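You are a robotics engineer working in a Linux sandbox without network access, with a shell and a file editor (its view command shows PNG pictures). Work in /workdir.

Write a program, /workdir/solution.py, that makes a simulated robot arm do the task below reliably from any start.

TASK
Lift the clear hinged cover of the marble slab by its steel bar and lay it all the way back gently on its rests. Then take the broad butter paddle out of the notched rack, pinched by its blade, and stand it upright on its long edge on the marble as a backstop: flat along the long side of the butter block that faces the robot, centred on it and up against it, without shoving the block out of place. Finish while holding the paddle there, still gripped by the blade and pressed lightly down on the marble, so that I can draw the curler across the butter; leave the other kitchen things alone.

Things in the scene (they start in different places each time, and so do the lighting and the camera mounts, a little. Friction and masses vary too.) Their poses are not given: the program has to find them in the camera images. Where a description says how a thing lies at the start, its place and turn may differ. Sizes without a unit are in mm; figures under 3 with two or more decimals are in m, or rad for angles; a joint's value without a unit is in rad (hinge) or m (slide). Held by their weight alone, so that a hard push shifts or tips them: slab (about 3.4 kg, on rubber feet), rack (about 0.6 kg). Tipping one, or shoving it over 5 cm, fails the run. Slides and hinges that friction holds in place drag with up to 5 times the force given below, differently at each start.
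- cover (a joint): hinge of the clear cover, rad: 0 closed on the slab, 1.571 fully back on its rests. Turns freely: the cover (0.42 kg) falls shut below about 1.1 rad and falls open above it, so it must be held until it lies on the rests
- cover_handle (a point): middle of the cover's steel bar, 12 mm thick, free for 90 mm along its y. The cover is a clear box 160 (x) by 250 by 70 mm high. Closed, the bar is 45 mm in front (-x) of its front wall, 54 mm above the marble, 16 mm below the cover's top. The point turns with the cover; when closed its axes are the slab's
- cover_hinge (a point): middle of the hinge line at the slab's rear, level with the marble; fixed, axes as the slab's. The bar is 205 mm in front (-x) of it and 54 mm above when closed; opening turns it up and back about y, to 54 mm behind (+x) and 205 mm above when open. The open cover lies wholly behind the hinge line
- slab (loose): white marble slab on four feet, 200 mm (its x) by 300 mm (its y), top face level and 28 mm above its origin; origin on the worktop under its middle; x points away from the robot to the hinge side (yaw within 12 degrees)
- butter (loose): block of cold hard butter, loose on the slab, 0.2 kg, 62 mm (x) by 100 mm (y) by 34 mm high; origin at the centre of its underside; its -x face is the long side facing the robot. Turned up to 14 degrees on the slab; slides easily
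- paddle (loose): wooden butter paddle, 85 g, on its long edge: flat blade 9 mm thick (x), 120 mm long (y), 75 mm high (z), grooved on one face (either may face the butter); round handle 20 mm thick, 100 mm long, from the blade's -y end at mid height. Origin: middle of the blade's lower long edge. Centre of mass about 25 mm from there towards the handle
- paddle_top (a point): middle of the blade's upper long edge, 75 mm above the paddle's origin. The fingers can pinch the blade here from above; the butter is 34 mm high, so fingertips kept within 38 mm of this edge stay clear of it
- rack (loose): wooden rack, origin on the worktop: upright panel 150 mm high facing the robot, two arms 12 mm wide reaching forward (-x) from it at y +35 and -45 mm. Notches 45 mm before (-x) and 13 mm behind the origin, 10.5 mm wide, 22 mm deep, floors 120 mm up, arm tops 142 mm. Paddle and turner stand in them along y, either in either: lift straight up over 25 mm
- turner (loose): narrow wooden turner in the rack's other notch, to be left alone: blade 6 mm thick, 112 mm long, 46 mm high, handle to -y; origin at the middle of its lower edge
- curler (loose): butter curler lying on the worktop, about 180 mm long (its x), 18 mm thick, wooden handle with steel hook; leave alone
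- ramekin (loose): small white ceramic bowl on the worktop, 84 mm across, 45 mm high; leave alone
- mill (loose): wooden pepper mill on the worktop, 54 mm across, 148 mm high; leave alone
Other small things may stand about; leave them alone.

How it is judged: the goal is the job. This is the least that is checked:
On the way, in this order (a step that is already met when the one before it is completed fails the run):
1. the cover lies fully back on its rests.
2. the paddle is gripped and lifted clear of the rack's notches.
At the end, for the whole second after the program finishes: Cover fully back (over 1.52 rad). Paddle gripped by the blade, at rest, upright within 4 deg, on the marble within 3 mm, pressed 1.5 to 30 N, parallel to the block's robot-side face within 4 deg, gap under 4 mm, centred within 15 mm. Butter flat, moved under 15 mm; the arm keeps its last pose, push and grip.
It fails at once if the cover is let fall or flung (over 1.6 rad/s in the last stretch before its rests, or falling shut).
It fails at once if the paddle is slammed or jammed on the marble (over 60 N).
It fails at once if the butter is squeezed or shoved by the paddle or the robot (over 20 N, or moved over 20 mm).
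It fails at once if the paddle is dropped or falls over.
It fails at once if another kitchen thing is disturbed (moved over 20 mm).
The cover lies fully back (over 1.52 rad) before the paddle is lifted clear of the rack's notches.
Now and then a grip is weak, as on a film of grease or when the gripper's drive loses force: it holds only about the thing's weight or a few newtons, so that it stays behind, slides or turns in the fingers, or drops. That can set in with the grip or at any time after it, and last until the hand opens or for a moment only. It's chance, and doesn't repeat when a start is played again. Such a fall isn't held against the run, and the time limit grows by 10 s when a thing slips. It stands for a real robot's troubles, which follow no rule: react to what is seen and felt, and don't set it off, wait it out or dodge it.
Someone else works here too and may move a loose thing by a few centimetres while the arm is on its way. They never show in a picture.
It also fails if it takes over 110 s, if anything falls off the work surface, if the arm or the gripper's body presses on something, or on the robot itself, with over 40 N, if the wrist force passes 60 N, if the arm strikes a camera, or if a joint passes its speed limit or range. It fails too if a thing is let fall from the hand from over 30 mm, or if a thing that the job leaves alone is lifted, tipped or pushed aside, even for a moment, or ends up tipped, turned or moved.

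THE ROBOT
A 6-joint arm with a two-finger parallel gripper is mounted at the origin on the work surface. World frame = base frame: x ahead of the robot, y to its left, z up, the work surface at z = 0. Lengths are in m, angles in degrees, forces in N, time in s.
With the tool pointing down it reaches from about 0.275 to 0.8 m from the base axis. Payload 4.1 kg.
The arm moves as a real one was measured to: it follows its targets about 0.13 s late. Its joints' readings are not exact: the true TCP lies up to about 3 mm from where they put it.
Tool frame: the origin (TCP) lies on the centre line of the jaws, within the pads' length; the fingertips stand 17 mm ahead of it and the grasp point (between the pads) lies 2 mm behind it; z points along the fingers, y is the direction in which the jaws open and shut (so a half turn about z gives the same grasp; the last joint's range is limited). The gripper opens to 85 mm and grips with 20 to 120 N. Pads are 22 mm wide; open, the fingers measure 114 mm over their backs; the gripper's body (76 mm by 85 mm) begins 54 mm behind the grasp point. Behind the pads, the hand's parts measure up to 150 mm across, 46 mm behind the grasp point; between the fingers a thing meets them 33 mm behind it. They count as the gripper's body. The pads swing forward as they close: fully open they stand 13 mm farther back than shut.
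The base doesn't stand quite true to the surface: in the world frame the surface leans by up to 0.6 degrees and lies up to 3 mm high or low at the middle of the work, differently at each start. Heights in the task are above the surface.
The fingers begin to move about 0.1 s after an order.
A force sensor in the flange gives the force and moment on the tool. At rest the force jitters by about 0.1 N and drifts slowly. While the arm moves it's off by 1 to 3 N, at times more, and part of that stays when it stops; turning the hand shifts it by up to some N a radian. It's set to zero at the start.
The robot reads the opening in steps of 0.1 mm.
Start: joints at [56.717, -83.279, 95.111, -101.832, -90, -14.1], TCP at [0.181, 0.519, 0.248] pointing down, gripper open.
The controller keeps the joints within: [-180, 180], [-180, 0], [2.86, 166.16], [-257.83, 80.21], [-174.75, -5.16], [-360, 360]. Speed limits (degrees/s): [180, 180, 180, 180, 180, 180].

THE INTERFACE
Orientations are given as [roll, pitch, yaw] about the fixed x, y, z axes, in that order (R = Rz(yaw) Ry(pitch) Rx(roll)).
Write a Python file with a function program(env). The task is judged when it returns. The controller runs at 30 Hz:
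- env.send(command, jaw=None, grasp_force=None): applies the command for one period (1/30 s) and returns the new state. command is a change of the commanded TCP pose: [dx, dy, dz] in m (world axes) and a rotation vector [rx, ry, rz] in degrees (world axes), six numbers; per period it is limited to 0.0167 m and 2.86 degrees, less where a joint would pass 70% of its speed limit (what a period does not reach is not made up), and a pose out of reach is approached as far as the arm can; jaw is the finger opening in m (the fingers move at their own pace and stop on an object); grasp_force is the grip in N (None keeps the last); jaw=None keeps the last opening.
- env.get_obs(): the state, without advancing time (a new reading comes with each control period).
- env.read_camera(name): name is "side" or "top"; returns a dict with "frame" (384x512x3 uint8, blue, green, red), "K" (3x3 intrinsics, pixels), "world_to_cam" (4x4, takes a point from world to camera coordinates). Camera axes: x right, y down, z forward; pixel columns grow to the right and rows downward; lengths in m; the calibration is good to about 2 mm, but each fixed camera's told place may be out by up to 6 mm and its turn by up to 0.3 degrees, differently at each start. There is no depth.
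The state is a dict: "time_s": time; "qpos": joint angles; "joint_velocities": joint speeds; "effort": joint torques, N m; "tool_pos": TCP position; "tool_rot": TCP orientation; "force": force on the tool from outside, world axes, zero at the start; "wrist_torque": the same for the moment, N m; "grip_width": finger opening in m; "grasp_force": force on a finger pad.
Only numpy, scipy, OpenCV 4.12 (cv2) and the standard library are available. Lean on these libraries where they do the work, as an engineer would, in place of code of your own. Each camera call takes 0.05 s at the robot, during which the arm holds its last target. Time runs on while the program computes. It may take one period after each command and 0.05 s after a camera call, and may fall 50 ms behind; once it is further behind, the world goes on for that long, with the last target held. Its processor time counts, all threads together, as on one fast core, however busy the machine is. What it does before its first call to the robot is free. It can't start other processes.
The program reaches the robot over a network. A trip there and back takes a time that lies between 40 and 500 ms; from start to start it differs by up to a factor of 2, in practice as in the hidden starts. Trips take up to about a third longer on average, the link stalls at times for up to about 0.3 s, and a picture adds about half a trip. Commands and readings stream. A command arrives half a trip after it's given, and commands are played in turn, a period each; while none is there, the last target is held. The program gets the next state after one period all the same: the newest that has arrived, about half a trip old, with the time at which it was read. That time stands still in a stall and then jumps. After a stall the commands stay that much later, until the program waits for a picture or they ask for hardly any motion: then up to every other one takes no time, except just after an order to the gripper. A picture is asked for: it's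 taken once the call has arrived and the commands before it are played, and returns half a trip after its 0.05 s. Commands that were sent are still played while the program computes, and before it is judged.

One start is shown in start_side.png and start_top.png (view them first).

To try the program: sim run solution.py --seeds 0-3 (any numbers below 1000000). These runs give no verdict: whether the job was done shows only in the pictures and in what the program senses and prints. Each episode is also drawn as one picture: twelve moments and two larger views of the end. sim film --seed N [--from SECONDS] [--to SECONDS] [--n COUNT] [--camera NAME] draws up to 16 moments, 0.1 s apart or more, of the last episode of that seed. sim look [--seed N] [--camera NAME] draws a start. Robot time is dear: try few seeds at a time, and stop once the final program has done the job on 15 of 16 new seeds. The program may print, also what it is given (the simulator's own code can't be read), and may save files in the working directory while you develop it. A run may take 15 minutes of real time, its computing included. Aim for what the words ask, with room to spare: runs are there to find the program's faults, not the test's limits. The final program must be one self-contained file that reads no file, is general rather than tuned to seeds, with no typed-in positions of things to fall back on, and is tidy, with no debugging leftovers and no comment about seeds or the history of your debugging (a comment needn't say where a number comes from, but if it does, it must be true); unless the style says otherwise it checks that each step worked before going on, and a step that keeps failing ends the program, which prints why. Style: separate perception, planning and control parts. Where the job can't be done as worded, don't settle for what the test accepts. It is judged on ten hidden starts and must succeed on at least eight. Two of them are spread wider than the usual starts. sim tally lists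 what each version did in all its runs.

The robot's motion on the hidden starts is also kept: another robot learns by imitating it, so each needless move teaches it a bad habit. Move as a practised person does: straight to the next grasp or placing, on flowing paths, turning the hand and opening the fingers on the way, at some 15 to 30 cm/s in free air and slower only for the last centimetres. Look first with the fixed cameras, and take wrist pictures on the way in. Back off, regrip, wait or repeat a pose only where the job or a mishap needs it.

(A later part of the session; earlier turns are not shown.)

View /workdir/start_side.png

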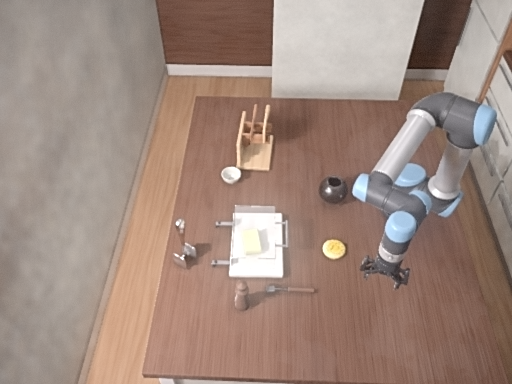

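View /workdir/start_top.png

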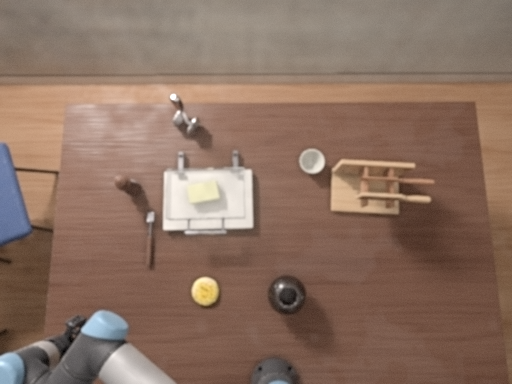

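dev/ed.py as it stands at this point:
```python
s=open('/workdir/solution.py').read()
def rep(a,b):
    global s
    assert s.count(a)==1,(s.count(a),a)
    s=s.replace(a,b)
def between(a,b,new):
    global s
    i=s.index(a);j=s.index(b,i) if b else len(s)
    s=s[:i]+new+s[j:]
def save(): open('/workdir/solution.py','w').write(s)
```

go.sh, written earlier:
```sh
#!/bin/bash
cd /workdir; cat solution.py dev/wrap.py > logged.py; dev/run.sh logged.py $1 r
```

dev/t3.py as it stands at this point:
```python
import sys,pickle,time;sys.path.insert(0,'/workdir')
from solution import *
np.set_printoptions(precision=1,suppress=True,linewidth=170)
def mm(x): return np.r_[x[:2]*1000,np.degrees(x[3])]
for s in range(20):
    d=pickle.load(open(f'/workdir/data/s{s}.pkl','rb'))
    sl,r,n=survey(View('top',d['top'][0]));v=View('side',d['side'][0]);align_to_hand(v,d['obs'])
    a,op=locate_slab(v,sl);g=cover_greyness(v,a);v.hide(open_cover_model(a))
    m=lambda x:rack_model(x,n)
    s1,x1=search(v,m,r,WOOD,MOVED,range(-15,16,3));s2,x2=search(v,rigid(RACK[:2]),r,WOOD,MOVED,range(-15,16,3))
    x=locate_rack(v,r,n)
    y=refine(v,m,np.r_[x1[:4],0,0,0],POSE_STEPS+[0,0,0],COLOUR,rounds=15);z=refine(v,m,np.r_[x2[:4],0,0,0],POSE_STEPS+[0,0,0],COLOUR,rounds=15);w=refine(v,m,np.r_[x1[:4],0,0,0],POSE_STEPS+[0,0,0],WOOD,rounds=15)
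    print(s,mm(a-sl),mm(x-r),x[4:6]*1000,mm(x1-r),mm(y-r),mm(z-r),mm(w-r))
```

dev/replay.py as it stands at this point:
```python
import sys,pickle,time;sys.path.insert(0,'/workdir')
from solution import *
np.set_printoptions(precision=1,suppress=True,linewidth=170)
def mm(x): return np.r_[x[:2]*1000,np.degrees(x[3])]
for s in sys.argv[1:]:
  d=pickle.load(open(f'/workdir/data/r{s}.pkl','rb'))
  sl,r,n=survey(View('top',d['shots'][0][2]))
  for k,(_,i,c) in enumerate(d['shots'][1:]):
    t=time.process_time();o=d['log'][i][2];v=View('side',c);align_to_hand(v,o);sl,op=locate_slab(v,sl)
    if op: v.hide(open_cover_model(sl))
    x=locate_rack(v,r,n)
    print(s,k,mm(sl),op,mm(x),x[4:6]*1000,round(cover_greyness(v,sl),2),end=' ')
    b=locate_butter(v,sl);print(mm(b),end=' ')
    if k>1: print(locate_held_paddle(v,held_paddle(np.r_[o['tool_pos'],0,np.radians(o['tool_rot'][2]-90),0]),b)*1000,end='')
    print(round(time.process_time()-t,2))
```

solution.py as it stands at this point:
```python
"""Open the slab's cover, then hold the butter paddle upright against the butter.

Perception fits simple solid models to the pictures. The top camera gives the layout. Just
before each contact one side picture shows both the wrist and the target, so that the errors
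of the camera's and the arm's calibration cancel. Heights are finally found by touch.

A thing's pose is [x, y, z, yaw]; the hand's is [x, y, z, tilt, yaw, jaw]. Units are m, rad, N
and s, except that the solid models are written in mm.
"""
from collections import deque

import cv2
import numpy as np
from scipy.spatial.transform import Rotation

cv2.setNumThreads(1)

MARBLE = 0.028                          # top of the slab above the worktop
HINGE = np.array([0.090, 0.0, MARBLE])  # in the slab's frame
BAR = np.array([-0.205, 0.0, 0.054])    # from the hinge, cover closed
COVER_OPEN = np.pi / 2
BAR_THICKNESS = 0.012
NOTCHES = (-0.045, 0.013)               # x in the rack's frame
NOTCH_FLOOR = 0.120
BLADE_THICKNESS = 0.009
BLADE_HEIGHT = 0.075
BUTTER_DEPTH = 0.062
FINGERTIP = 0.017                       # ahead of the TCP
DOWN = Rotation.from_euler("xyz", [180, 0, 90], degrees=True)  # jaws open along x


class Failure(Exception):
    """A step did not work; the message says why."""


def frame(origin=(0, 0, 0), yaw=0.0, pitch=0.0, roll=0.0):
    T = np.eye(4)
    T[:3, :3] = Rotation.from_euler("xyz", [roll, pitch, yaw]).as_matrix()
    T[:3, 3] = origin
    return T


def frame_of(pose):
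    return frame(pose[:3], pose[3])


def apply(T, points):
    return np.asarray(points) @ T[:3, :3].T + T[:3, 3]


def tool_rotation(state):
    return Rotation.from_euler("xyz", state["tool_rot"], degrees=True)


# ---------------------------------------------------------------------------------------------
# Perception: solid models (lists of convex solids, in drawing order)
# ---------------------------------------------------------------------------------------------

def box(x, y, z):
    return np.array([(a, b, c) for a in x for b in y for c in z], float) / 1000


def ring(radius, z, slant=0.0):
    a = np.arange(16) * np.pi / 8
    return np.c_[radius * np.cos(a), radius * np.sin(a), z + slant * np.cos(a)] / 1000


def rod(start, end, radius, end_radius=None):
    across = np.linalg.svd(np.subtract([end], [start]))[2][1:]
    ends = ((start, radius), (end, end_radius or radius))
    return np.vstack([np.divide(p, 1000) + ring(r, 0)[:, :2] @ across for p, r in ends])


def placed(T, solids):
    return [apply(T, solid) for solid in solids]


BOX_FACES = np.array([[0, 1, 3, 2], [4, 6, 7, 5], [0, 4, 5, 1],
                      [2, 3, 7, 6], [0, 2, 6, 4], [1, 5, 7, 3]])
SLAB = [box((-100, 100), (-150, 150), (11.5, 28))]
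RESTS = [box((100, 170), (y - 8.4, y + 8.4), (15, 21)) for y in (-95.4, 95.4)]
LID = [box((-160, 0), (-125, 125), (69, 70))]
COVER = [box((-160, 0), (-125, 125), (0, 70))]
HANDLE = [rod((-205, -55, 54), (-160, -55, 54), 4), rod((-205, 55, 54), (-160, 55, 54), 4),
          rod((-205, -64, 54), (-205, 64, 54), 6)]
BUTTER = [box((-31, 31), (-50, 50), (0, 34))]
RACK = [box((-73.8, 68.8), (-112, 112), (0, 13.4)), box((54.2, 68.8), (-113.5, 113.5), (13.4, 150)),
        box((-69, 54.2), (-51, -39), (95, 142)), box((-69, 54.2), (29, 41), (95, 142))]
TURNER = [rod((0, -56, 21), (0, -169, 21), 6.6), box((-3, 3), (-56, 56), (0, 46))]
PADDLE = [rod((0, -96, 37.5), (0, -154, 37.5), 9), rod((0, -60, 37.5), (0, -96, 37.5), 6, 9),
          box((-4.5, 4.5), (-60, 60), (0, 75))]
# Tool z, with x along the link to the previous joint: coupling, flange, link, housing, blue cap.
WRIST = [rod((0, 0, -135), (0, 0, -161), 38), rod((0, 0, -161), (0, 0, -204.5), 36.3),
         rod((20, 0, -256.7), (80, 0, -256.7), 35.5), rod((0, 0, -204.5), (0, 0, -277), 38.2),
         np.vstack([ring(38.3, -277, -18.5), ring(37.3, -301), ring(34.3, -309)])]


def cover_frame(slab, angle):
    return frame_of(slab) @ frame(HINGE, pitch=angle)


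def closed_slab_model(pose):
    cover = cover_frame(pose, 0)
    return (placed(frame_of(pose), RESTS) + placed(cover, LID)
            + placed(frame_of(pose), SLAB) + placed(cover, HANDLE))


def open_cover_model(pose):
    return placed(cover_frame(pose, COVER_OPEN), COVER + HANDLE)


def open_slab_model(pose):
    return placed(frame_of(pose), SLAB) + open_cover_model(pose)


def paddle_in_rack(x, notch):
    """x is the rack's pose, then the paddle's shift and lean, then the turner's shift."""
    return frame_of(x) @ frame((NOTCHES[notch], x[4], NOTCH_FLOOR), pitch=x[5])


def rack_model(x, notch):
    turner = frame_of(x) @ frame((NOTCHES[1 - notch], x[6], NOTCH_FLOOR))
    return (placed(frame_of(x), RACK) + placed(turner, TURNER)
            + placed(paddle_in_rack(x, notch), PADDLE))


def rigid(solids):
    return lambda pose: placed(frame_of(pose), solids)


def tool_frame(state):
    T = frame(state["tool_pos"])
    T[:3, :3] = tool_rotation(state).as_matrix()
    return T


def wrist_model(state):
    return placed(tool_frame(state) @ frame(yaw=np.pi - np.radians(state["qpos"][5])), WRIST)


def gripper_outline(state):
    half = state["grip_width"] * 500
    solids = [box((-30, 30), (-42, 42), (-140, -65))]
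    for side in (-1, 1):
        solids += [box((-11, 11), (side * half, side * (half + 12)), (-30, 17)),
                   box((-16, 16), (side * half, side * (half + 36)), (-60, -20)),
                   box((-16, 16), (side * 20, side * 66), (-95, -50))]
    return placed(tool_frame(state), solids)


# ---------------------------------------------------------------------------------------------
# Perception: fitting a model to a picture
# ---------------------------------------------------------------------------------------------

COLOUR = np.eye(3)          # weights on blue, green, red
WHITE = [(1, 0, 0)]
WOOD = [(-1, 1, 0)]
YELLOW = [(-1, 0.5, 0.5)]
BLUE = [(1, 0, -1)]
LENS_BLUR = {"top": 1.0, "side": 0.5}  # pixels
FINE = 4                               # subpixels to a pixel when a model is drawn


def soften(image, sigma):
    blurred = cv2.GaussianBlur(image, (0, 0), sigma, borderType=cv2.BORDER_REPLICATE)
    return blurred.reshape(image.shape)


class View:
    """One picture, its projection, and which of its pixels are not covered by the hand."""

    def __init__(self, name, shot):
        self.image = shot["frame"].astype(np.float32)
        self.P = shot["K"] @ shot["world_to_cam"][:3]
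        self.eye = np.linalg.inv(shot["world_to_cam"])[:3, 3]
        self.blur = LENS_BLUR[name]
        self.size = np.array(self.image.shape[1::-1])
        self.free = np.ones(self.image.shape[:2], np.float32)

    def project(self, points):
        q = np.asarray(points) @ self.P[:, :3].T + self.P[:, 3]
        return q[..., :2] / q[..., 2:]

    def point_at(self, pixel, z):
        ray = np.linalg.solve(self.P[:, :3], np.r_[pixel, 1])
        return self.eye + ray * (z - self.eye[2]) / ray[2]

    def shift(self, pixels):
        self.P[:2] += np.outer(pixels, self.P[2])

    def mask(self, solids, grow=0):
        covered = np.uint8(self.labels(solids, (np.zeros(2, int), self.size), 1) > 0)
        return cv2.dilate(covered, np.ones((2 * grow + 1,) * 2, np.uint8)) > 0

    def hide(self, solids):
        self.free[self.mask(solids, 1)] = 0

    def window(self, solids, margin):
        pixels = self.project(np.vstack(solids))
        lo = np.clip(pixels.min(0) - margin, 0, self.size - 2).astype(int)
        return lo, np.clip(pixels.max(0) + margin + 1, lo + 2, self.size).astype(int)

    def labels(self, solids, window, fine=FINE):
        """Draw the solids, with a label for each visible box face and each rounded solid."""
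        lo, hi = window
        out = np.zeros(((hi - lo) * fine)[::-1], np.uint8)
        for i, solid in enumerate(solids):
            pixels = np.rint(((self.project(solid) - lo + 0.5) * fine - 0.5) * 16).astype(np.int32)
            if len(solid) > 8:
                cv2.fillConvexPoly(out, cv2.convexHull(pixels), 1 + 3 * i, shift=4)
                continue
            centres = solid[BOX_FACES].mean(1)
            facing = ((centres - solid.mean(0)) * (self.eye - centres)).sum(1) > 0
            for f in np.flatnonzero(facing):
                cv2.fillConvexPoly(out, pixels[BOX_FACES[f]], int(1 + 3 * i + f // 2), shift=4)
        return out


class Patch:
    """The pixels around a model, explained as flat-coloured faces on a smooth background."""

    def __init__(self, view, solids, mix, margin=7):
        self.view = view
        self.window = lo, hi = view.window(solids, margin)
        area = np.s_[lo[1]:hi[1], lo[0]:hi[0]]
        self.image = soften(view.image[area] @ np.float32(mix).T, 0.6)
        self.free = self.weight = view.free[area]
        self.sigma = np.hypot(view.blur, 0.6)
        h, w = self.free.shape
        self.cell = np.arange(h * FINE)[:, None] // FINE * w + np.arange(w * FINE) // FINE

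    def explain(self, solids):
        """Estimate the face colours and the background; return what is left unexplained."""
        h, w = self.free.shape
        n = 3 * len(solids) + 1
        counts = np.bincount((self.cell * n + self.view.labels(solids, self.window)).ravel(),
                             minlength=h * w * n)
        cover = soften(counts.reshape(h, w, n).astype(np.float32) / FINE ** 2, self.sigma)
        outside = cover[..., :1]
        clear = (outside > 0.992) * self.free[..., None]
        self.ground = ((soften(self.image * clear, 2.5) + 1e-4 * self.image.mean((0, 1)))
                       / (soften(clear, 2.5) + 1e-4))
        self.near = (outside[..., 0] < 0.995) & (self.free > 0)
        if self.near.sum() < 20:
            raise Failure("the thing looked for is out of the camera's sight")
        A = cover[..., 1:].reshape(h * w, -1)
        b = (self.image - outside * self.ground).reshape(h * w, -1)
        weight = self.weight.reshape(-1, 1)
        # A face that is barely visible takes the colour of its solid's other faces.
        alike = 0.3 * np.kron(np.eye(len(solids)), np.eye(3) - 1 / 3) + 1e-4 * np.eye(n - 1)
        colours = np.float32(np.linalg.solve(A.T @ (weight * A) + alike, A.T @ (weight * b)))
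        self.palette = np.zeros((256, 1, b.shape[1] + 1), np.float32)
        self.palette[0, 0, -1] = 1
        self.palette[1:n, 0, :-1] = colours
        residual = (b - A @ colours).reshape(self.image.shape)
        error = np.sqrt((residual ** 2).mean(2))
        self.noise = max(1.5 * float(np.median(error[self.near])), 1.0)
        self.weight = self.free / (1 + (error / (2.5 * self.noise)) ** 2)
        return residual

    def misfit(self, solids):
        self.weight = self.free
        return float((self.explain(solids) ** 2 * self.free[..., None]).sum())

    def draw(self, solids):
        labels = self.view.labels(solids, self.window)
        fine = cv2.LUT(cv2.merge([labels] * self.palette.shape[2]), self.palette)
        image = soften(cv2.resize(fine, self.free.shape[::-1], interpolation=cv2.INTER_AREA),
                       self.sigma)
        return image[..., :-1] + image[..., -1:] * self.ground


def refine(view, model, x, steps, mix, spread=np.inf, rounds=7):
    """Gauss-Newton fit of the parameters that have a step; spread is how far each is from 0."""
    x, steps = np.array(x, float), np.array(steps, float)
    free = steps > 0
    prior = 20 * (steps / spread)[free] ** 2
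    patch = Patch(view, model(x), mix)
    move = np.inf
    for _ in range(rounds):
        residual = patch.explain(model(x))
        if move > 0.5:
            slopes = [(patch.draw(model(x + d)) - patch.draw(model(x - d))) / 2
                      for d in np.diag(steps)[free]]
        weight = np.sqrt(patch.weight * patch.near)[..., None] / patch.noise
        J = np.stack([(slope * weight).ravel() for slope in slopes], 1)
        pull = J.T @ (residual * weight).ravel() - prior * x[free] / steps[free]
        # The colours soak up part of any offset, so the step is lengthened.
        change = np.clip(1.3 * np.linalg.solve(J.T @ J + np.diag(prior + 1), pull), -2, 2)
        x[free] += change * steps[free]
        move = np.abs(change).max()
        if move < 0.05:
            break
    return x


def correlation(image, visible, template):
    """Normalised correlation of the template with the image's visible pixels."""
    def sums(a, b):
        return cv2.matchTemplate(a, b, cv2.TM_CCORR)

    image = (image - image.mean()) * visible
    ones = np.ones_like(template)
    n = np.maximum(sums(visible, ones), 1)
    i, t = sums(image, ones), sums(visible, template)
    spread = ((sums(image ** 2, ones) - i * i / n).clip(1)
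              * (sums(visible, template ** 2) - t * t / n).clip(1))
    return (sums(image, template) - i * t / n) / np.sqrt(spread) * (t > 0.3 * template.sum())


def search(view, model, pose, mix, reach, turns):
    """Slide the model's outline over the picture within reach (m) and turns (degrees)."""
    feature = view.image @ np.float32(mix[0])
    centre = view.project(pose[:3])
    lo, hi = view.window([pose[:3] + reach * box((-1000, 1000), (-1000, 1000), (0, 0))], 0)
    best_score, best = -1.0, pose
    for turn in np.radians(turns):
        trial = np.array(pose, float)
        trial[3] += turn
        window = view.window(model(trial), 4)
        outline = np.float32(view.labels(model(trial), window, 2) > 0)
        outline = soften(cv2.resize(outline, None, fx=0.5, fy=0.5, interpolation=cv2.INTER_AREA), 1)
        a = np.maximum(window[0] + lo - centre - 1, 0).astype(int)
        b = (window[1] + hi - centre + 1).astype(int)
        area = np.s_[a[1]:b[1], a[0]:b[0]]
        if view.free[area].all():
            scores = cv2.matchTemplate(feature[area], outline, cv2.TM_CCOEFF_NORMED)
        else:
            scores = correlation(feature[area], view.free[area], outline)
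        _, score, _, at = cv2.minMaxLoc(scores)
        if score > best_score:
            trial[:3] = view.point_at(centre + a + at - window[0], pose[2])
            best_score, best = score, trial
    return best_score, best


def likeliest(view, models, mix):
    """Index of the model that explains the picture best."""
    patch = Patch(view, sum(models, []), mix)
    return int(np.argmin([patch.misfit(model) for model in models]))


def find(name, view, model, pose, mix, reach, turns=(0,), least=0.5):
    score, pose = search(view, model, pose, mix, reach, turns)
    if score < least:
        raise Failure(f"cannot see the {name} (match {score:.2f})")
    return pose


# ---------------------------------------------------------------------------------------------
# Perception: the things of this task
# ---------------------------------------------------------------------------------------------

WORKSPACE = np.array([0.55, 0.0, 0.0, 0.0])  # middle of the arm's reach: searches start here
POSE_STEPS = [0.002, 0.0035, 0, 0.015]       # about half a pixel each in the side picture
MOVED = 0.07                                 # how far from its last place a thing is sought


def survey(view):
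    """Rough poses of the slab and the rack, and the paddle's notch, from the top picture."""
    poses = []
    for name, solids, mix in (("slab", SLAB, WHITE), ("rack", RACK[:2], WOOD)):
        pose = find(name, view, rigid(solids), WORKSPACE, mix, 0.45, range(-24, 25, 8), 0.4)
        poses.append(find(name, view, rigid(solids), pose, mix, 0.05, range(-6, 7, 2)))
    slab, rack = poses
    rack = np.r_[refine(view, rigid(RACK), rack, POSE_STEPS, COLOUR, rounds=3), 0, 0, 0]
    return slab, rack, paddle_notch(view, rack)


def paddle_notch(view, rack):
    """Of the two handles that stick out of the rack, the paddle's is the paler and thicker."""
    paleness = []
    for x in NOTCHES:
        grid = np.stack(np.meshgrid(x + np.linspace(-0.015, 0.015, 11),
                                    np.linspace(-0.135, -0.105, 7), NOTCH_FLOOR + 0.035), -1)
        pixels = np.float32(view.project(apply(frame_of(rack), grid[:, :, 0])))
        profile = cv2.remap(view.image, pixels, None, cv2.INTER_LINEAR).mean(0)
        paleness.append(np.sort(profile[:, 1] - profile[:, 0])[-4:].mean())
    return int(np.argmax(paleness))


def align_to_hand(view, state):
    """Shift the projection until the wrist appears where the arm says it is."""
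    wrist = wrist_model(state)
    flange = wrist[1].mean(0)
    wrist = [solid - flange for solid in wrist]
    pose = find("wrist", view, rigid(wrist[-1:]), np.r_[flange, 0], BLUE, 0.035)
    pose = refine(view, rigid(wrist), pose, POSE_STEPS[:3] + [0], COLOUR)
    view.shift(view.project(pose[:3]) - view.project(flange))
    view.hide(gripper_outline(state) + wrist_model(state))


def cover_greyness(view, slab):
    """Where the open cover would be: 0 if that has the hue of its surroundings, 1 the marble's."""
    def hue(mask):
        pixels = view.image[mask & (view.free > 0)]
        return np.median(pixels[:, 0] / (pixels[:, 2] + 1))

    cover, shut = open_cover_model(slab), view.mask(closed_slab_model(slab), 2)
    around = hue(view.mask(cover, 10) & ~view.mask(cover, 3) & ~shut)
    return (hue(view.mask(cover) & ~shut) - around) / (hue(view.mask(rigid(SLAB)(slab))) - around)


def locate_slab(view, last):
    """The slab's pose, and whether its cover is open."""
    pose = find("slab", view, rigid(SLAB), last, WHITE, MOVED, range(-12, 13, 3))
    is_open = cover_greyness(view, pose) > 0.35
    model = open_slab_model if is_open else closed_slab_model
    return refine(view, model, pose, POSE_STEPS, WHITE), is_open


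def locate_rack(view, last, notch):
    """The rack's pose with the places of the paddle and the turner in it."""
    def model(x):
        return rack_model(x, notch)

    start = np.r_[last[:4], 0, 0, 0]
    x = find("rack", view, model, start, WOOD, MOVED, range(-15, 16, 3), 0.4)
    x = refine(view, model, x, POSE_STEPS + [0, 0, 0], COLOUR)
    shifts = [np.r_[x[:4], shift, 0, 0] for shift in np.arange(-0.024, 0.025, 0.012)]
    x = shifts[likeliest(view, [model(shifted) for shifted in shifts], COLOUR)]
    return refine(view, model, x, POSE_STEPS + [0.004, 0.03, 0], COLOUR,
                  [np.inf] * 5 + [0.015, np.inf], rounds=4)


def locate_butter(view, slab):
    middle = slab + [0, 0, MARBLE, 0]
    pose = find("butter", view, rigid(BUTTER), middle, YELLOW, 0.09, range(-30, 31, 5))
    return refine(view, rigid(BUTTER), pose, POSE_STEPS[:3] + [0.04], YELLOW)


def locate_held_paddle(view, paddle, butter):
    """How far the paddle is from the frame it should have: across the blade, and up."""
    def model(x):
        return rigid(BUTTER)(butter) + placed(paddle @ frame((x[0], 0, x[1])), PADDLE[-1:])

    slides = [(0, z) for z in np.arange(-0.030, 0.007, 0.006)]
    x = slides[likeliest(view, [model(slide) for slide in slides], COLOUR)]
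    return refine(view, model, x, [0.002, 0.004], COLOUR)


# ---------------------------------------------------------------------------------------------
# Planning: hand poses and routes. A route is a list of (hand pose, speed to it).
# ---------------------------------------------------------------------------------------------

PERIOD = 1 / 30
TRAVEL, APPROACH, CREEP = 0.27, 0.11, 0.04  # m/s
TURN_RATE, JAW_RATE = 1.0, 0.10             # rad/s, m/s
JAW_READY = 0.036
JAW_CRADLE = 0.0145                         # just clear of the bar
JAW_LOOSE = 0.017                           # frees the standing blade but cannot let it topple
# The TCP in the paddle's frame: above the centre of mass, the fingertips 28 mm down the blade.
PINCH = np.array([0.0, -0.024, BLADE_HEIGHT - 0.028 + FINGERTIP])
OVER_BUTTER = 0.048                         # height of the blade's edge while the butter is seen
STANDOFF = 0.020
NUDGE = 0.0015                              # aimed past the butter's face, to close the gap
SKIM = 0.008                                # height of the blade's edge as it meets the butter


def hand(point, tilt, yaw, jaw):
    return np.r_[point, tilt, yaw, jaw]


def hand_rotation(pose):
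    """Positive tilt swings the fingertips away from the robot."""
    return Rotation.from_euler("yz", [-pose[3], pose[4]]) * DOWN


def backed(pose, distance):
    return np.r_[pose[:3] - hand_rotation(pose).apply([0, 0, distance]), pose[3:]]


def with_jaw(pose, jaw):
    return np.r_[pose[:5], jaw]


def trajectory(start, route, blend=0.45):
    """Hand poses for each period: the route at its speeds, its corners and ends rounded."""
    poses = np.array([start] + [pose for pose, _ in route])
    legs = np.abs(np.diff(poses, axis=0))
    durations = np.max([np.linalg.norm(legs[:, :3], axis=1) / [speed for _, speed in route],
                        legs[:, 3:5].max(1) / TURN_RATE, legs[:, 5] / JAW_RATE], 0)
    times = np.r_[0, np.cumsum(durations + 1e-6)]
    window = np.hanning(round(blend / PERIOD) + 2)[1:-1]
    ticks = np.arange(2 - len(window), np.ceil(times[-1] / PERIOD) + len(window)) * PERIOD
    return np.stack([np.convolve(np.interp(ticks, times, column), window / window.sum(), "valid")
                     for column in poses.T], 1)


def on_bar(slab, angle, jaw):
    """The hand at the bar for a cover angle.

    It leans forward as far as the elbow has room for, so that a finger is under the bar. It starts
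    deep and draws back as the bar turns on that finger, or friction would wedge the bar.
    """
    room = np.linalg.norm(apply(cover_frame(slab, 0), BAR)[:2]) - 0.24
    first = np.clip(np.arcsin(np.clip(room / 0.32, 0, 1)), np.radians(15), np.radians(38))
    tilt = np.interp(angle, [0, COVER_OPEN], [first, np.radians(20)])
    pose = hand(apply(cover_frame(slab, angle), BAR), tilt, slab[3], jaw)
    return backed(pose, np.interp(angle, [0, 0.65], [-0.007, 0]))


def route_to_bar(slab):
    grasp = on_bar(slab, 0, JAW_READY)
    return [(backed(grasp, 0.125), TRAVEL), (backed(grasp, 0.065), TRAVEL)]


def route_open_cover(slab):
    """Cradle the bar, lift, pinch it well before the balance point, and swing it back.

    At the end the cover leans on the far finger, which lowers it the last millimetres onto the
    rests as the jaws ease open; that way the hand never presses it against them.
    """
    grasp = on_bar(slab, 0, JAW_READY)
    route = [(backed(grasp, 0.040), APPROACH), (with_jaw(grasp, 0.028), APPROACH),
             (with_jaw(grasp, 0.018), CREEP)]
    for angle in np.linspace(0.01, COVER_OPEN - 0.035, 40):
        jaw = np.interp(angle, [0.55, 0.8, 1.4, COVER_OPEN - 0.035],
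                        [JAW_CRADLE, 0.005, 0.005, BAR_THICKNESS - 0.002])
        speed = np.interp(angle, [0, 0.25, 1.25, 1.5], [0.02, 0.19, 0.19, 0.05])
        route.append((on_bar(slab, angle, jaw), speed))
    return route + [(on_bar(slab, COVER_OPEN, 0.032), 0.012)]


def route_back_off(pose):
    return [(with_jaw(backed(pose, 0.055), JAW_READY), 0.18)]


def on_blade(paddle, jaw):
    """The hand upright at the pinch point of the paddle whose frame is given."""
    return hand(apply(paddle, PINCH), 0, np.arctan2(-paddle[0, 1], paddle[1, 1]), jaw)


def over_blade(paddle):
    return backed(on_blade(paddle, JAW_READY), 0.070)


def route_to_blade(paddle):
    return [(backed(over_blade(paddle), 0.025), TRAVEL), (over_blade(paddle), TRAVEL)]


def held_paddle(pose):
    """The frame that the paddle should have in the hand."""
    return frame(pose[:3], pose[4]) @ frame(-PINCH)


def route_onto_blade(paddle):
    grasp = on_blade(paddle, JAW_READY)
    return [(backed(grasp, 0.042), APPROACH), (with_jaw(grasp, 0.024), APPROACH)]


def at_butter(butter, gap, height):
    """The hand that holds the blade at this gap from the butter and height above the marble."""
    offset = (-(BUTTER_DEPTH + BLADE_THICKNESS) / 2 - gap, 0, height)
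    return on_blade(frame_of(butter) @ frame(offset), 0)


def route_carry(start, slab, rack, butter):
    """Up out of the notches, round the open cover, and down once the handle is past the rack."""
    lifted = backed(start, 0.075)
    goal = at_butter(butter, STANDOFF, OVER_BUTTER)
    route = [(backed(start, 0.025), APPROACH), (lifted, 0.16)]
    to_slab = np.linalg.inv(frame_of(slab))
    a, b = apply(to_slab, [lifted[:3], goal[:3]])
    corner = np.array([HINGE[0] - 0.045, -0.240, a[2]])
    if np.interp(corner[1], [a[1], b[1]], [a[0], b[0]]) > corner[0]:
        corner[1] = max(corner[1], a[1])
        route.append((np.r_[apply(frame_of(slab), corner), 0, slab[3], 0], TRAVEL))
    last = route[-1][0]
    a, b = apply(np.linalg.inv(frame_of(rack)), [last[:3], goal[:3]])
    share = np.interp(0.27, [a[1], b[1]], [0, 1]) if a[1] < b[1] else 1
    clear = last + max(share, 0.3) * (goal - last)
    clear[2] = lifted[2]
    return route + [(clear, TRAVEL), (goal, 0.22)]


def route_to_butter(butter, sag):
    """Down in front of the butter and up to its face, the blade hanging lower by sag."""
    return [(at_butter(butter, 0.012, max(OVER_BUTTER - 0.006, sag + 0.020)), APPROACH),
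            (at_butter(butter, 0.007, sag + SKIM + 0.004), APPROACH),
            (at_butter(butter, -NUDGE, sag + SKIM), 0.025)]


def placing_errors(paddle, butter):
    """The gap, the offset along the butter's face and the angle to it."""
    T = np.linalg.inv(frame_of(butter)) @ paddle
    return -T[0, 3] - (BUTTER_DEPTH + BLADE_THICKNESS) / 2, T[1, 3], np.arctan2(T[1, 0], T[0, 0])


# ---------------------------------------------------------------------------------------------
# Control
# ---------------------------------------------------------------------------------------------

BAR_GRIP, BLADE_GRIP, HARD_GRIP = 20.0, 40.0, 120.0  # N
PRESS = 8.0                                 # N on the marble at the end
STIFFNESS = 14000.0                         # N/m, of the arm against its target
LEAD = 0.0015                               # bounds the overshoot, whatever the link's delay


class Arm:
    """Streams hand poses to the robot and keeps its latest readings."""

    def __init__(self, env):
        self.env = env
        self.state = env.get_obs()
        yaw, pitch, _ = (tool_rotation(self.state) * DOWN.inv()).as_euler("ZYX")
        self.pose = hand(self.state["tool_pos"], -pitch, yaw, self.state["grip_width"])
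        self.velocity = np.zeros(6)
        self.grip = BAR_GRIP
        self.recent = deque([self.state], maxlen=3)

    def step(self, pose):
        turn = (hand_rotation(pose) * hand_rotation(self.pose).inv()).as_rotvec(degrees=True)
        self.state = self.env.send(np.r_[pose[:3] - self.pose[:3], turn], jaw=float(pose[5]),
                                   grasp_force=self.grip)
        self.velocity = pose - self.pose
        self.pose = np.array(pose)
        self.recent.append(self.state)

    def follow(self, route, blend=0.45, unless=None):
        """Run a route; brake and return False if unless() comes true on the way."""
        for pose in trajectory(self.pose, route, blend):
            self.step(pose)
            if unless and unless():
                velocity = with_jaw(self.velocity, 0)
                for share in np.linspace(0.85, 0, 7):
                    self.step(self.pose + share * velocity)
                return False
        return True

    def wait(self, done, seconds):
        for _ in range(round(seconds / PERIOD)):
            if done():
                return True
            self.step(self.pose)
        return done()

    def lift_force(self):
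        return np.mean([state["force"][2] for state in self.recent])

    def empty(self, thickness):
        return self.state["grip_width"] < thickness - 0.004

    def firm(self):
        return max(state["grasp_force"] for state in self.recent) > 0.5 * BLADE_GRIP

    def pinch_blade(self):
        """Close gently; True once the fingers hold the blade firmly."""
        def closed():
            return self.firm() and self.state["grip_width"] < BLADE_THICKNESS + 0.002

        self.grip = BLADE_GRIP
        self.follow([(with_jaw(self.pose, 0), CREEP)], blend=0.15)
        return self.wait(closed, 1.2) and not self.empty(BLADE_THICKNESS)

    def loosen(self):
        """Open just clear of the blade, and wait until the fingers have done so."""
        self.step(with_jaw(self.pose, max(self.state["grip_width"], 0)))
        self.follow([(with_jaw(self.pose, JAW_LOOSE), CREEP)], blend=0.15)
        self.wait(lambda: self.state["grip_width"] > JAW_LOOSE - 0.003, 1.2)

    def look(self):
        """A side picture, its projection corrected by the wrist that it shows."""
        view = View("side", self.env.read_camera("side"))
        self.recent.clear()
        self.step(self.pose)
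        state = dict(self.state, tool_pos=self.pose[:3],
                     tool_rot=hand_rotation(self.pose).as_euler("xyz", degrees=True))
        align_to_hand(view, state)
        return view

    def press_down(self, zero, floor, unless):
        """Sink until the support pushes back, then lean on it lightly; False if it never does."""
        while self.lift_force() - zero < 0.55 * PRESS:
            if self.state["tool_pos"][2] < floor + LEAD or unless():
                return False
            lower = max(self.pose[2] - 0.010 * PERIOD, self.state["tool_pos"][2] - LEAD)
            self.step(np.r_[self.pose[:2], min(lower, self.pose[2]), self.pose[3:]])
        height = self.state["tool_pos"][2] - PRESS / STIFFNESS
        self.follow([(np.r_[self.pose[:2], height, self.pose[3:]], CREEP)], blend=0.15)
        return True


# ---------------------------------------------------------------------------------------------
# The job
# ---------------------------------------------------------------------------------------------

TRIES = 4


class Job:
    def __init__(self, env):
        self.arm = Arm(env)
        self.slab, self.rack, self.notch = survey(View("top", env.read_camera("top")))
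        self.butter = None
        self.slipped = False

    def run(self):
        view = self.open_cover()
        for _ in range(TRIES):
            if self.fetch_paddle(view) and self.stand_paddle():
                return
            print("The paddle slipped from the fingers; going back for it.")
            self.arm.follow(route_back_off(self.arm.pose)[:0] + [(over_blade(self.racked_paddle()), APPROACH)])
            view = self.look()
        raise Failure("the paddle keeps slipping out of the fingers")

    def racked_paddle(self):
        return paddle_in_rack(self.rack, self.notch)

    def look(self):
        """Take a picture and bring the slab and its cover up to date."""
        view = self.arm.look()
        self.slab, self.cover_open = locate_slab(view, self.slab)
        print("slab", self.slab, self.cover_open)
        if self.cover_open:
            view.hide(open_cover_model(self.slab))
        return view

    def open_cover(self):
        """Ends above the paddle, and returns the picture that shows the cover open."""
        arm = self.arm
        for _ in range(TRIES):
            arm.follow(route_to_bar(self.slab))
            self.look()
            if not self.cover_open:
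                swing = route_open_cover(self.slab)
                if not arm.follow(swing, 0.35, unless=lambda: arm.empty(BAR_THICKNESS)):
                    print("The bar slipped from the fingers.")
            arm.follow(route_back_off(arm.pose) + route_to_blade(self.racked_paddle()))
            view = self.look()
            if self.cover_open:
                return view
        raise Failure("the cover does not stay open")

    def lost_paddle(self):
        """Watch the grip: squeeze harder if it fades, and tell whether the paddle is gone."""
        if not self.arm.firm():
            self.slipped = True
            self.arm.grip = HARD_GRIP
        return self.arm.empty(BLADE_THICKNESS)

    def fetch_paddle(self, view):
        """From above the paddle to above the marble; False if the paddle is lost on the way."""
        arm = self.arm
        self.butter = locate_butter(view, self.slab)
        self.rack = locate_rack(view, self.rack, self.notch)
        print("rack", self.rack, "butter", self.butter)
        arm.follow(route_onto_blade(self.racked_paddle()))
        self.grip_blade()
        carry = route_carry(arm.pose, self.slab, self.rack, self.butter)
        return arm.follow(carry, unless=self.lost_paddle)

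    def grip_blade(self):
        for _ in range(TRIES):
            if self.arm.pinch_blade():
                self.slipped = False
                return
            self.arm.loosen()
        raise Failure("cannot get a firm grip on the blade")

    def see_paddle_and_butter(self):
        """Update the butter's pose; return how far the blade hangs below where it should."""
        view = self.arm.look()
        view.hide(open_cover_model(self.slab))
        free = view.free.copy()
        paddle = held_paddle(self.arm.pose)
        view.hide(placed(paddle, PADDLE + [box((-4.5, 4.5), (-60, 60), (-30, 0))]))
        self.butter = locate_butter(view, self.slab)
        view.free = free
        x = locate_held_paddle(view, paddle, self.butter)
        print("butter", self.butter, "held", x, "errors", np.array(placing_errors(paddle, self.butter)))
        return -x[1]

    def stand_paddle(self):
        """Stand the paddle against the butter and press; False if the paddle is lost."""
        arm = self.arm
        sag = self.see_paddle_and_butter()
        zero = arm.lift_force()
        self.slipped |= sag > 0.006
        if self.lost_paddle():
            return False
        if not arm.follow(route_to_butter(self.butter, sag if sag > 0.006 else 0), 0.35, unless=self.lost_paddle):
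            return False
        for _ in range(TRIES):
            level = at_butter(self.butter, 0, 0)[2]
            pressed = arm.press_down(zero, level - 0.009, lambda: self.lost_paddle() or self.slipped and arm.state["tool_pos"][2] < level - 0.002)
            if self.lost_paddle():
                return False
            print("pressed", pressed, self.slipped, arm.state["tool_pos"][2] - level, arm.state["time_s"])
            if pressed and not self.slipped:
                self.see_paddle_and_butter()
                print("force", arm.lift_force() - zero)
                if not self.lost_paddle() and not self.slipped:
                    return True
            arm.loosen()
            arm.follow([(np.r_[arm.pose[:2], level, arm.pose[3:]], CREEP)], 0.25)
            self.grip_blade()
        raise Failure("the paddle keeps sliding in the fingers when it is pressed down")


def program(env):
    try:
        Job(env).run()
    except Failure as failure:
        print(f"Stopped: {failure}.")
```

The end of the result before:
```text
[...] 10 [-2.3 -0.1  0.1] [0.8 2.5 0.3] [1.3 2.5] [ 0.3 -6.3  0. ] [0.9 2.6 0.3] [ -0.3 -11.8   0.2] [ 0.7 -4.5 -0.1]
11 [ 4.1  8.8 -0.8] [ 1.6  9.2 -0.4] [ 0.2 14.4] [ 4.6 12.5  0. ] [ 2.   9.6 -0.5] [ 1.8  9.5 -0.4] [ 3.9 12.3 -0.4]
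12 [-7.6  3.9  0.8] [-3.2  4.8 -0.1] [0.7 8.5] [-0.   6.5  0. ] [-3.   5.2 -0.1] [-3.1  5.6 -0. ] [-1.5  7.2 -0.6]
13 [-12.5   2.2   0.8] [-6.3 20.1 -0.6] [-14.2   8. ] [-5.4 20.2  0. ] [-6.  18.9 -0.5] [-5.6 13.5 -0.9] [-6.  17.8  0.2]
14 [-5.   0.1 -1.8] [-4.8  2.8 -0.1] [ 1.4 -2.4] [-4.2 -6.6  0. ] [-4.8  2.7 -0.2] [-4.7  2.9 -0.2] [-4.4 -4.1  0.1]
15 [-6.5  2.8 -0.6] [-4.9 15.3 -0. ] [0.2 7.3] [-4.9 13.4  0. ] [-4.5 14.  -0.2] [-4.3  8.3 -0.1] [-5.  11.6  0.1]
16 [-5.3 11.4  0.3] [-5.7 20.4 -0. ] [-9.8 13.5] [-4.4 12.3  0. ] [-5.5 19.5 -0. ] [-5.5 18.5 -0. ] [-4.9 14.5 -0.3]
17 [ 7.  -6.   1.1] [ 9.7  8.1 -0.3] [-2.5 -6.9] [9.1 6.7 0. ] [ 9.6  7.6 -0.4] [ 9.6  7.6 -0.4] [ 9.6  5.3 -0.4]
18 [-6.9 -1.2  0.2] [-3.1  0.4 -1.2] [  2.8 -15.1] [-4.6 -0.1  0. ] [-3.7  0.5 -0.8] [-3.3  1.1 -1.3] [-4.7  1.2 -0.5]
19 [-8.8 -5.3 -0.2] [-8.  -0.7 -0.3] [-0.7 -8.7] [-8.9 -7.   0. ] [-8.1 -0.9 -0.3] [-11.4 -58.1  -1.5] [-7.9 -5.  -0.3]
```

```bash
cd /workdir/dev; python3 - <<'E'
from ed import *
rep("def __init__(self, view, solids, mix, margin=7):\n        self.view = view\n","def __init__(self, view, solids, mix, tie=0.3, margin=7):\n        self.view, self.tie = view, tie\n")
rep("alike = 0.3 * np.kron","alike = self.tie * np.kron")
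rep("spread=np.inf, rounds=7):","spread=np.inf, rounds=7, tie=0.3):")
rep("patch = Patch(view, model(x), mix)","patch = Patch(view, model(x), mix, tie)")
save()
E
cat > t4.py <<'E'
import sys,pickle,time;sys.path.insert(0,'/workdir')
from solution import *
np.set_printoptions(precision=1,suppress=True,linewidth=190)
from multiprocessing import Pool
def one(s):
    d=pickle.load(open(f'/workdir/data/s{s}.pkl','rb'));top=View('top',d['top'][0])
    sl,r,n=survey(top);v=View('side',d['side'][0]);m=lambda x:rack_model(x,n)
    st=POSE_STEPS+[0,0,0]
    r=refine(top,m,r,st,COLOUR,tie=10);r=refine(top,m,r,POSE_STEPS+[.004,0,0],COLOUR,tie=10);sl=refine(top,closed_slab_model,sl,POSE_STEPS,WHITE)
    a,op=locate_slab(v,sl);v.hide(open_cover_model(a));r0=np.r_[r[:4],0,0,0]
    s1,x1=search(v,m,r0,WOOD,MOVED,range(-15,16,3));out=[r[4]]
    for tie in (.3,5,30,1000):
      for off in (-.006,0,.006):
        x=refine(v,m,x1+[0,off,0,0,0,0,0],st,COLOUR,tie=tie,rounds=10);out.append((x-r)[1]-(a-sl)[1])
    x=refine(v,m,refine(v,m,x1,st,COLOUR,tie=1000),POSE_STEPS+[.004,0,0],COLOUR,tie=10);out+=[(x-r)[1]-(a-sl)[1],x[4]]
    return np.array(out)*1000
R=np.array(Pool(4).map(one,range(20)));print(R);print(R.mean(0),R.std(0),sep='\n')
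E
OPENBLAS_NUM_THREADS=1 python3 t4.py
```

```text
[[ -4.1   3.3   3.9   4.1   3.6   3.9   4.    4.    4.    4.1   4.1   4.3   4.1   3.8   1.3]
 [  0.4   3.2   7.8  17.5   3.6   8.4  16.6   5.    7.9  13.2   8.    8.1   8.6   6.4   0.6]
 [ -3.3   4.7   5.7  10.    4.9   5.4   8.5   5.2   5.    5.2   5.1   5.3   5.3   4.7   2.4]
 [ -3.3  -4.7  -4.7  -1.7  -4.6  -4.5  -4.5  -4.1  -4.1  -4.1  -3.2  -2.5  -2.5  -4.5  -0.8]
 [  0.2  -0.4   0.8   2.4   0.2   1.    1.5   2.1   2.    2.1   2.3   3.    2.5   1.1   3.1]
 [ -0.5   4.1   7.8  14.4   4.1   5.8  11.4   4.6   4.8   4.7   5.6   5.5   5.7   4.2   1.9]
 [ -5.8  -0.8   1.    2.7   0.9   1.5   2.7   2.5   2.1   2.5   2.9   3.    3.    3.3  -6.8]
 [ -3.    1.4   2.   11.6   1.6   2.1   8.1   2.3   2.3   2.3   2.8   3.    3.    1.8   0.9]
 [ -6.2  -3.6  -3.3  -3.3  -3.   -3.1  -3.   -2.6  -2.6  -2.9  -2.3  -2.3  -2.3  -2.6  -4.9]
 [ -1.1   1.6   2.9   7.9   1.6   2.1   2.3   1.8   1.5   1.7   2.2   2.    2.    1.    6.2]
 [ -2.3  -2.7   2.7   2.9   2.9   2.8   3.    3.    2.8   2.9   3.5   3.1   3.2   2.6   2. ]
 [ -4.4  -3.2  -2.5   2.1  -2.8  -2.4   0.8  -1.5  -1.6  -1.8  -0.7  -0.5  -0.5  -2.1  -1.7]
 [  0.7  -5.4  -4.    1.8  -5.   -3.8   3.1  -2.8  -0.8   4.9   2.6   3.    3.5   4.8  -8.5]
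 [ -5.1   3.   11.9  15.    3.7  10.4  13.4   2.4   2.9   3.1   3.    2.3   2.1   2.9  -4.2]
 [ -1.9  -0.5  -0.8  -0.7  -0.7  -0.7  -0.7  -0.6  -0.3   0.    1.1   1.8   2.2  -0.4   1.9]
 [  1.8   2.2   7.2  12.4   2.3   6.6  12.    2.2   3.8   7.6   2.3   2.5   2.6   3.2   6.1]
 [ -5.   -0.3  -0.2   0.2   1.4   0.8   1.8   5.3   5.3   5.3   6.3   6.6   6.7   5.9 -12.5]
 [  1.9  -0.4   9.1  12.1  -0.5   6.9  10.6  -0.6  -0.8  -0.8  -0.2  -0.2  -0.1  -1.1   4.1]
 [ -0.2   2.4   4.8  10.2   3.    4.6  10.1   3.3   4.2   6.    4.    4.4   4.1   3.8   3.3]
 [ -2.1  -4.2   0.3   0.5   0.2   0.1   0.2  -0.3  -0.1   0.   -0.5  -0.4  -0.5   0.3  -0.2]]
[-2.2 -0.   2.6  6.1  0.9  2.4  5.1  1.6  1.9  2.8  2.4  2.6  2.6  2.  -0.3]
[2.4 3.  4.5 6.2 2.8 4.  5.7 2.8 3.  3.8 2.8 2.7 2.8 2.9 4.8]
```

```bash
cd /workdir/dev; python3 - <<'E'
from ed import *
rep("def __init__(self, view, solids, mix, tie=0.3, margin=7):\n        self.view, self.tie = view, tie\n","def __init__(self, view, solids, mix):\n        self.view = view\n")
rep("view.window(solids, margin)\n        area","view.window(solids, 7)\n        area")
rep('''    def explain(self, solids):
        """Estimate the face colours and the background; return what is left unexplained."""''','''    def explain(self, solids, tie):
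        """Estimate the face colours and the background; return what is left unexplained.

        tie says how strongly the faces of one solid are drawn to a common colour.
        """''')
rep('''        # A face that is barely visible takes the colour of its solid's other faces.
        alike = self.tie *''','''        alike = tie *''')
rep("self.explain(solids) ** 2","self.explain(solids, SHADED) ** 2")
rep('''FINE = 4 ''','''PLAIN, SHADED = 1000.0, 5.0            # ties between the colours of a solid's faces
FINE = 4 ''')
between("def refine","def correlation",'''def refine(view, model, x, steps, mix, spread=np.inf, ties=(PLAIN,) * 4 + (SHADED,) * 3):
    """Gauss-Newton fit of the parameters that have a step; spread is how far each is from 0.

    It starts with plain solids, as a thin face of free colour could settle on the background.
    """
    x, steps = np.array(x, float), np.array(steps, float)
    free = steps > 0
    prior = 20 * (steps / spread)[free] ** 2
    patch = Patch(view, model(x), mix)
    moved, last_tie = np.inf, None
    for tie in ties:
        if tie == last_tie and moved < 0.05:
            continue
        residual = patch.explain(model(x), tie)
        if tie != last_tie or moved > 0.5:
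            slopes = [(patch.draw(model(x + d)) - patch.draw(model(x - d))) / 2
                      for d in np.diag(steps)[free]]
        weight = np.sqrt(patch.weight * patch.near)[..., None] / patch.noise
        J = np.stack([(slope * weight).ravel() for slope in slopes], 1)
        pull = J.T @ (residual * weight).ravel() - prior * x[free] / steps[free]
        # The colours soak up part of any offset, so the step is lengthened.
        change = np.clip(1.3 * np.linalg.solve(J.T @ J + np.diag(prior + 1), pull), -2, 2)
        x[free] += change * steps[free]
        moved, last_tie = np.abs(change).max(), tie
    return x


''')
rep("COLOUR, rounds=3), 0, 0, 0]","COLOUR, ties=(PLAIN,) * 3), 0, 0, 0]")
rep("POSE_STEPS + [0, 0, 0], COLOUR)","POSE_STEPS + [0, 0, 0], COLOUR, ties=(PLAIN,) * 6)")
rep("np.arange(-0.024, 0.025, 0.012)","(0, -0.020, 0.020)")
rep("[np.inf] * 5 + [0.015, np.inf], rounds=4)","[np.inf] * 4 + [0.01, 0.015, np.inf], ties=(SHADED,) * 4)")
rep("np.arange(-0.030, 0.007, 0.006)","np.arange(-0.030, 0.013, 0.006)")
save()
E
sed -i 's/round(cover_greyness(v,sl),2),//' replay.py; OPENBLAS_NUM_THREADS=1 python3 replay.py 0 1; ./go.sh 0-7
```

```text
0 0 [484.5 180.5 -11. ] False [ 653.3 -136.8  -11. ] [  1.2 -13. ] [508.3 197.1  -4.8] 0.69
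0 1 [485.3 180.8 -11. ] True [ 652.2 -138.   -10.9] [-1.3 -8.2] [509.2 198.5  -6. ] 0.57
0 2 [484.1 182.7 -11. ] True [ 662.8 -135.1  -16.7] [26.1  5. ] [509.2 200.7  -3.8] [-1.3 -4.5]0.93
0 3 [484.3 180.7 -11. ] True [ 663.5 -138.3  -16.8] [32.2  7.8] [504.2 199.3  -9.6] [ 2.1 -6.3]1.22
1 0 [484.2 276.1  10.3] False [ 563.9 -295.9   -2.2] [ 0.6 11.1] [491.7 277.4   8.8] 0.78
1 1 [485.9 274.6  10.1] True [ 565.4 -297.8   -2.1] [ 1.3 12.7] [493.4 275.9   8.8] 0.52
1 2 [484.1 273.6  10.3] True [ 561.8 -295.7   -2.4] [ 0.7 10.4] [491.  278.2   8.3] [ -2.6 -23. ]0.76
1 3 [484.7 270.5  10.5] True [ 562.4 -298.1   -2.4] [-0.6 13.8] [492.1 266.7   5.8] [18.6 20.2]0.75
seed 0: ran (19.87 s, 0.35 s of it while the program computed)
  peaks (forces smoothed over 0.04 s; joint_speed as a share of its limit): {'wrist_N': 19.83, 'joint_speed': 0.4}
  printed:
    slab [ 0.4848  0.1804  0.     -0.1909] False
    slab [ 0.4841  0.1802  0.     -0.1908] True
    rack [ 0.6526 -0.1387  0.     -0.1901 -0.0005 -0.0049  0.    ] butter [ 0.5079  0.1978  0.028  -0.0996]
    butter [ 0.5072  0.2016  0.028  -0.0726] held [0.0008 0.0046] errors [ 0.019  -0.0023 -0.027 ]
    pressed True False 0.0017953124382971697 17.9167
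    butter [ 0.5083  0.1993  0.028  -0.1015] held [0.0018 0.0009] errors [-0.0002  0.0013  0.0289]
    force 7.18197716052437
seed 1: ran (21.32 s, 0.32 s of it while the program computed)
  peaks (forces smoothed over 0.04 s; joint_speed as a share of its limit): {'wrist_N': 18.53, 'joint_speed': 0.42}
  printed:
    slab [0.4845 0.2759 0.     0.1795] False
    slab [0.4855 0.2747 0.     0.1762] True
    rack [ 0.5652 -0.2977  0.     -0.037   0.0011  0.014   0.    ] butter [0.4931 0.276  0.028  0.1519]
    butter [0.4902 0.2761 0.028  0.1545] held [0.0016 0.0225] errors [ 0.0171 -0.0004 -0.0026]
    pressed True False 0.00018506209677877916 19.3917
    butter [0.4901 0.2721 0.028  0.157 ] held [0.0042 0.0053] errors [-0.0022  0.004  -0.0025]
    force 7.096974858824217
seed 2: ran (19.45 s, 0.49 s of it while the program computed)
  peaks (forces smoothed over 0.04 s; joint_speed as a share of its limit): {'wrist_N': 19.2, 'joint_speed': 0.41}
  printed:
    slab [ 0.5325  0.1999 -0.     -0.169 ] False
    slab [ 0.534   0.204  -0.     -0.1634] True
    rack [ 0.5622 -0.1667  0.     -0.1512  0.0015 -0.0032  0.    ] butter [ 0.5499  0.2148  0.028  -0.3573]
    butter [ 0.5461  0.2153  0.028  -0.4064] held [-0.0032  0.0146] errors [ 0.0162 -0.0017  0.0491]
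    pressed True False 0.0027823773074023422 17.5417
    butter [ 0.5463  0.211   0.028  -0.3996] held [-0.0049  0.0193] errors [ 0.0004  0.0042 -0.0068]
    force 6.806128774329307
seed 3: ran (21.14 s, 0.44 s of it while the program computed)
  peaks (forces smoothed over 0.04 s; joint_speed as a share of its limit): {'wrist_N': 15.62, 'joint_speed': 0.34}
  printed:
    slab [ 0.6051  0.1907 -0.      0.0269] False
    slab [0.6039 0.1943 0.     0.0318] True
    rack [ 0.6293 -0.232  -0.     -0.0478  0.0011 -0.0087  0.    ] butter [ 0.6066  0.1906  0.028  -0.1326]
    butter [ 0.6042  0.1905  0.028  -0.1407] held [-0.0005  0.0088] errors [0.0176 0.0001 0.0081]
    pressed True False 0.0012745676577923942 19.1083
    butter [ 0.6046  0.1894  0.028  -0.1501] held [-0.0013  0.0077] errors [-0.001   0.0007  0.0094]
    force 5.663669676310965
seed 4: ran (20.67 s, 0.41 s of it while the program computed)
  peaks (forces smoothed over 0.04 s; joint_speed as a share of its limit): {'wrist_N': 18.37, 'joint_speed': 0.37}
  printed:
    slab [ 0.5303  0.0868  0.     -0.1637] False
    slab [ 0.5293  0.0871  0.     -0.1634] True
    rack [ 0.5762 -0.335   0.     -0.0524  0.0031  0.0123  0.    ] butter [ 0.5425  0.0796  0.028  -0.3007]
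    butter [ 0.5413  0.0822  0.028  -0.3352] held [-0.0005  0.0129] errors [ 0.018  -0.0039  0.0345]
    pressed True False -0.0006537828519971312 18.7917
    butter [ 0.5405  0.0791  0.028  -0.3583] held [-0.0009  0.0075] errors [-0.0012  0.0024  0.0231]
    force 7.6080164802084
seed 5: ran (28.38 s, 0.29 s of it while the program computed)
  peaks (forces smoothed over 0.04 s; joint_speed as a share of its limit): {'wrist_N': 17.31, 'joint_speed': 0.44}
  printed:
    slab [ 0.5432  0.2583  0.     -0.0906] False
    slab [ 0.5449  0.258   0.     -0.0852] True
    rack [ 0.4818 -0.316   0.     -0.1285  0.0009  0.007   0.    ] butter [ 0.546   0.2525  0.028  -0.3062]
    butter [ 0.5405  0.2569  0.028  -0.32  ] held [ 0.0003 -0.0137] errors [ 0.0134 -0.0032  0.0138]
    pressed False True -0.0020231496352097478 24.4083
    pressed True False -0.00017977303126032185 26.35
    butter [ 0.5403  0.2531  0.028  -0.2875] held [-0.0117  0.0148] errors [-0.0006  0.0048 -0.0325]
    force 6.959538460673958
seed 6: ran (20.77 s, 0.29 s of it while the program computed)
  peaks (forces smoothed over 0.04 s; joint_speed as a share of its limit): {'wrist_N': 18.58, 'joint_speed': 0.42}
  printed:
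    slab [ 0.4886  0.2181  0.     -0.0506] False
    slab [ 0.4899  0.227   0.     -0.0494] True
    rack [ 0.6523 -0.1912  0.      0.0521 -0.0033 -0.0101  0.    ] butter [ 0.5145  0.2328  0.028  -0.1299]
    butter [ 0.515   0.2328  0.028  -0.1156] held [0.0056 0.0049] errors [ 0.0205  0.0007 -0.0143]
    pressed True False 0.0015789899470942947 18.7917
    butter [ 0.523   0.227   0.028  -0.1215] held [0.0133 0.0007] errors [0.0072 0.0046 0.0059]
    force 6.141130568178223
seed 7: ran (20.85 s, 0.33 s of it while the program computed)
  peaks (forces smoothed over 0.04 s; joint_speed as a share of its limit): {'wrist_N': 20.55, 'joint_speed': 0.46}
  printed:
    slab [ 0.4941  0.2812  0.     -0.1119] False
    slab [ 0.4915  0.2838  0.     -0.1081] True
    rack [ 0.457  -0.1863  0.     -0.1163  0.001  -0.0088  0.    ] butter [0.5016 0.3012 0.028  0.0478]
    butter [0.5023 0.3031 0.028  0.0459] held [0.0066 0.0137] errors [ 0.0208 -0.002   0.0018]
    pressed True False 0.004314099276071015 17.075
    butter [0.5037 0.2989 0.028  0.0888] held [0.0041 0.0076] errors [-0.0004  0.0058 -0.0429]
    force -0.43170754096094266
    pressed True False -0.00017624722160222706 19.0667
    butter [0.5043 0.2996 0.028  0.0594] held [0.005  0.0111] errors [ 0.0003  0.0041 -0.0135]
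    force 5.4199859124327325
seed 0 drawn, picture: /workdir/pics/film_35_0.png
seed 1 drawn, picture: /workdir/pics/film_35_1.png
seed 2 drawn, picture: /workdir/pics/film_35_2.png
seed 3 drawn, picture: /workdir/pics/film_35_3.png
seed 4 drawn, picture: /workdir/pics/film_35_4.png
seed 5 drawn, picture: /workdir/pics/film_35_5.png
seed 6 drawn, picture: /workdir/pics/film_35_6.png
seed 7 drawn, picture: /workdir/pics/film_35_7.png
8 run
```

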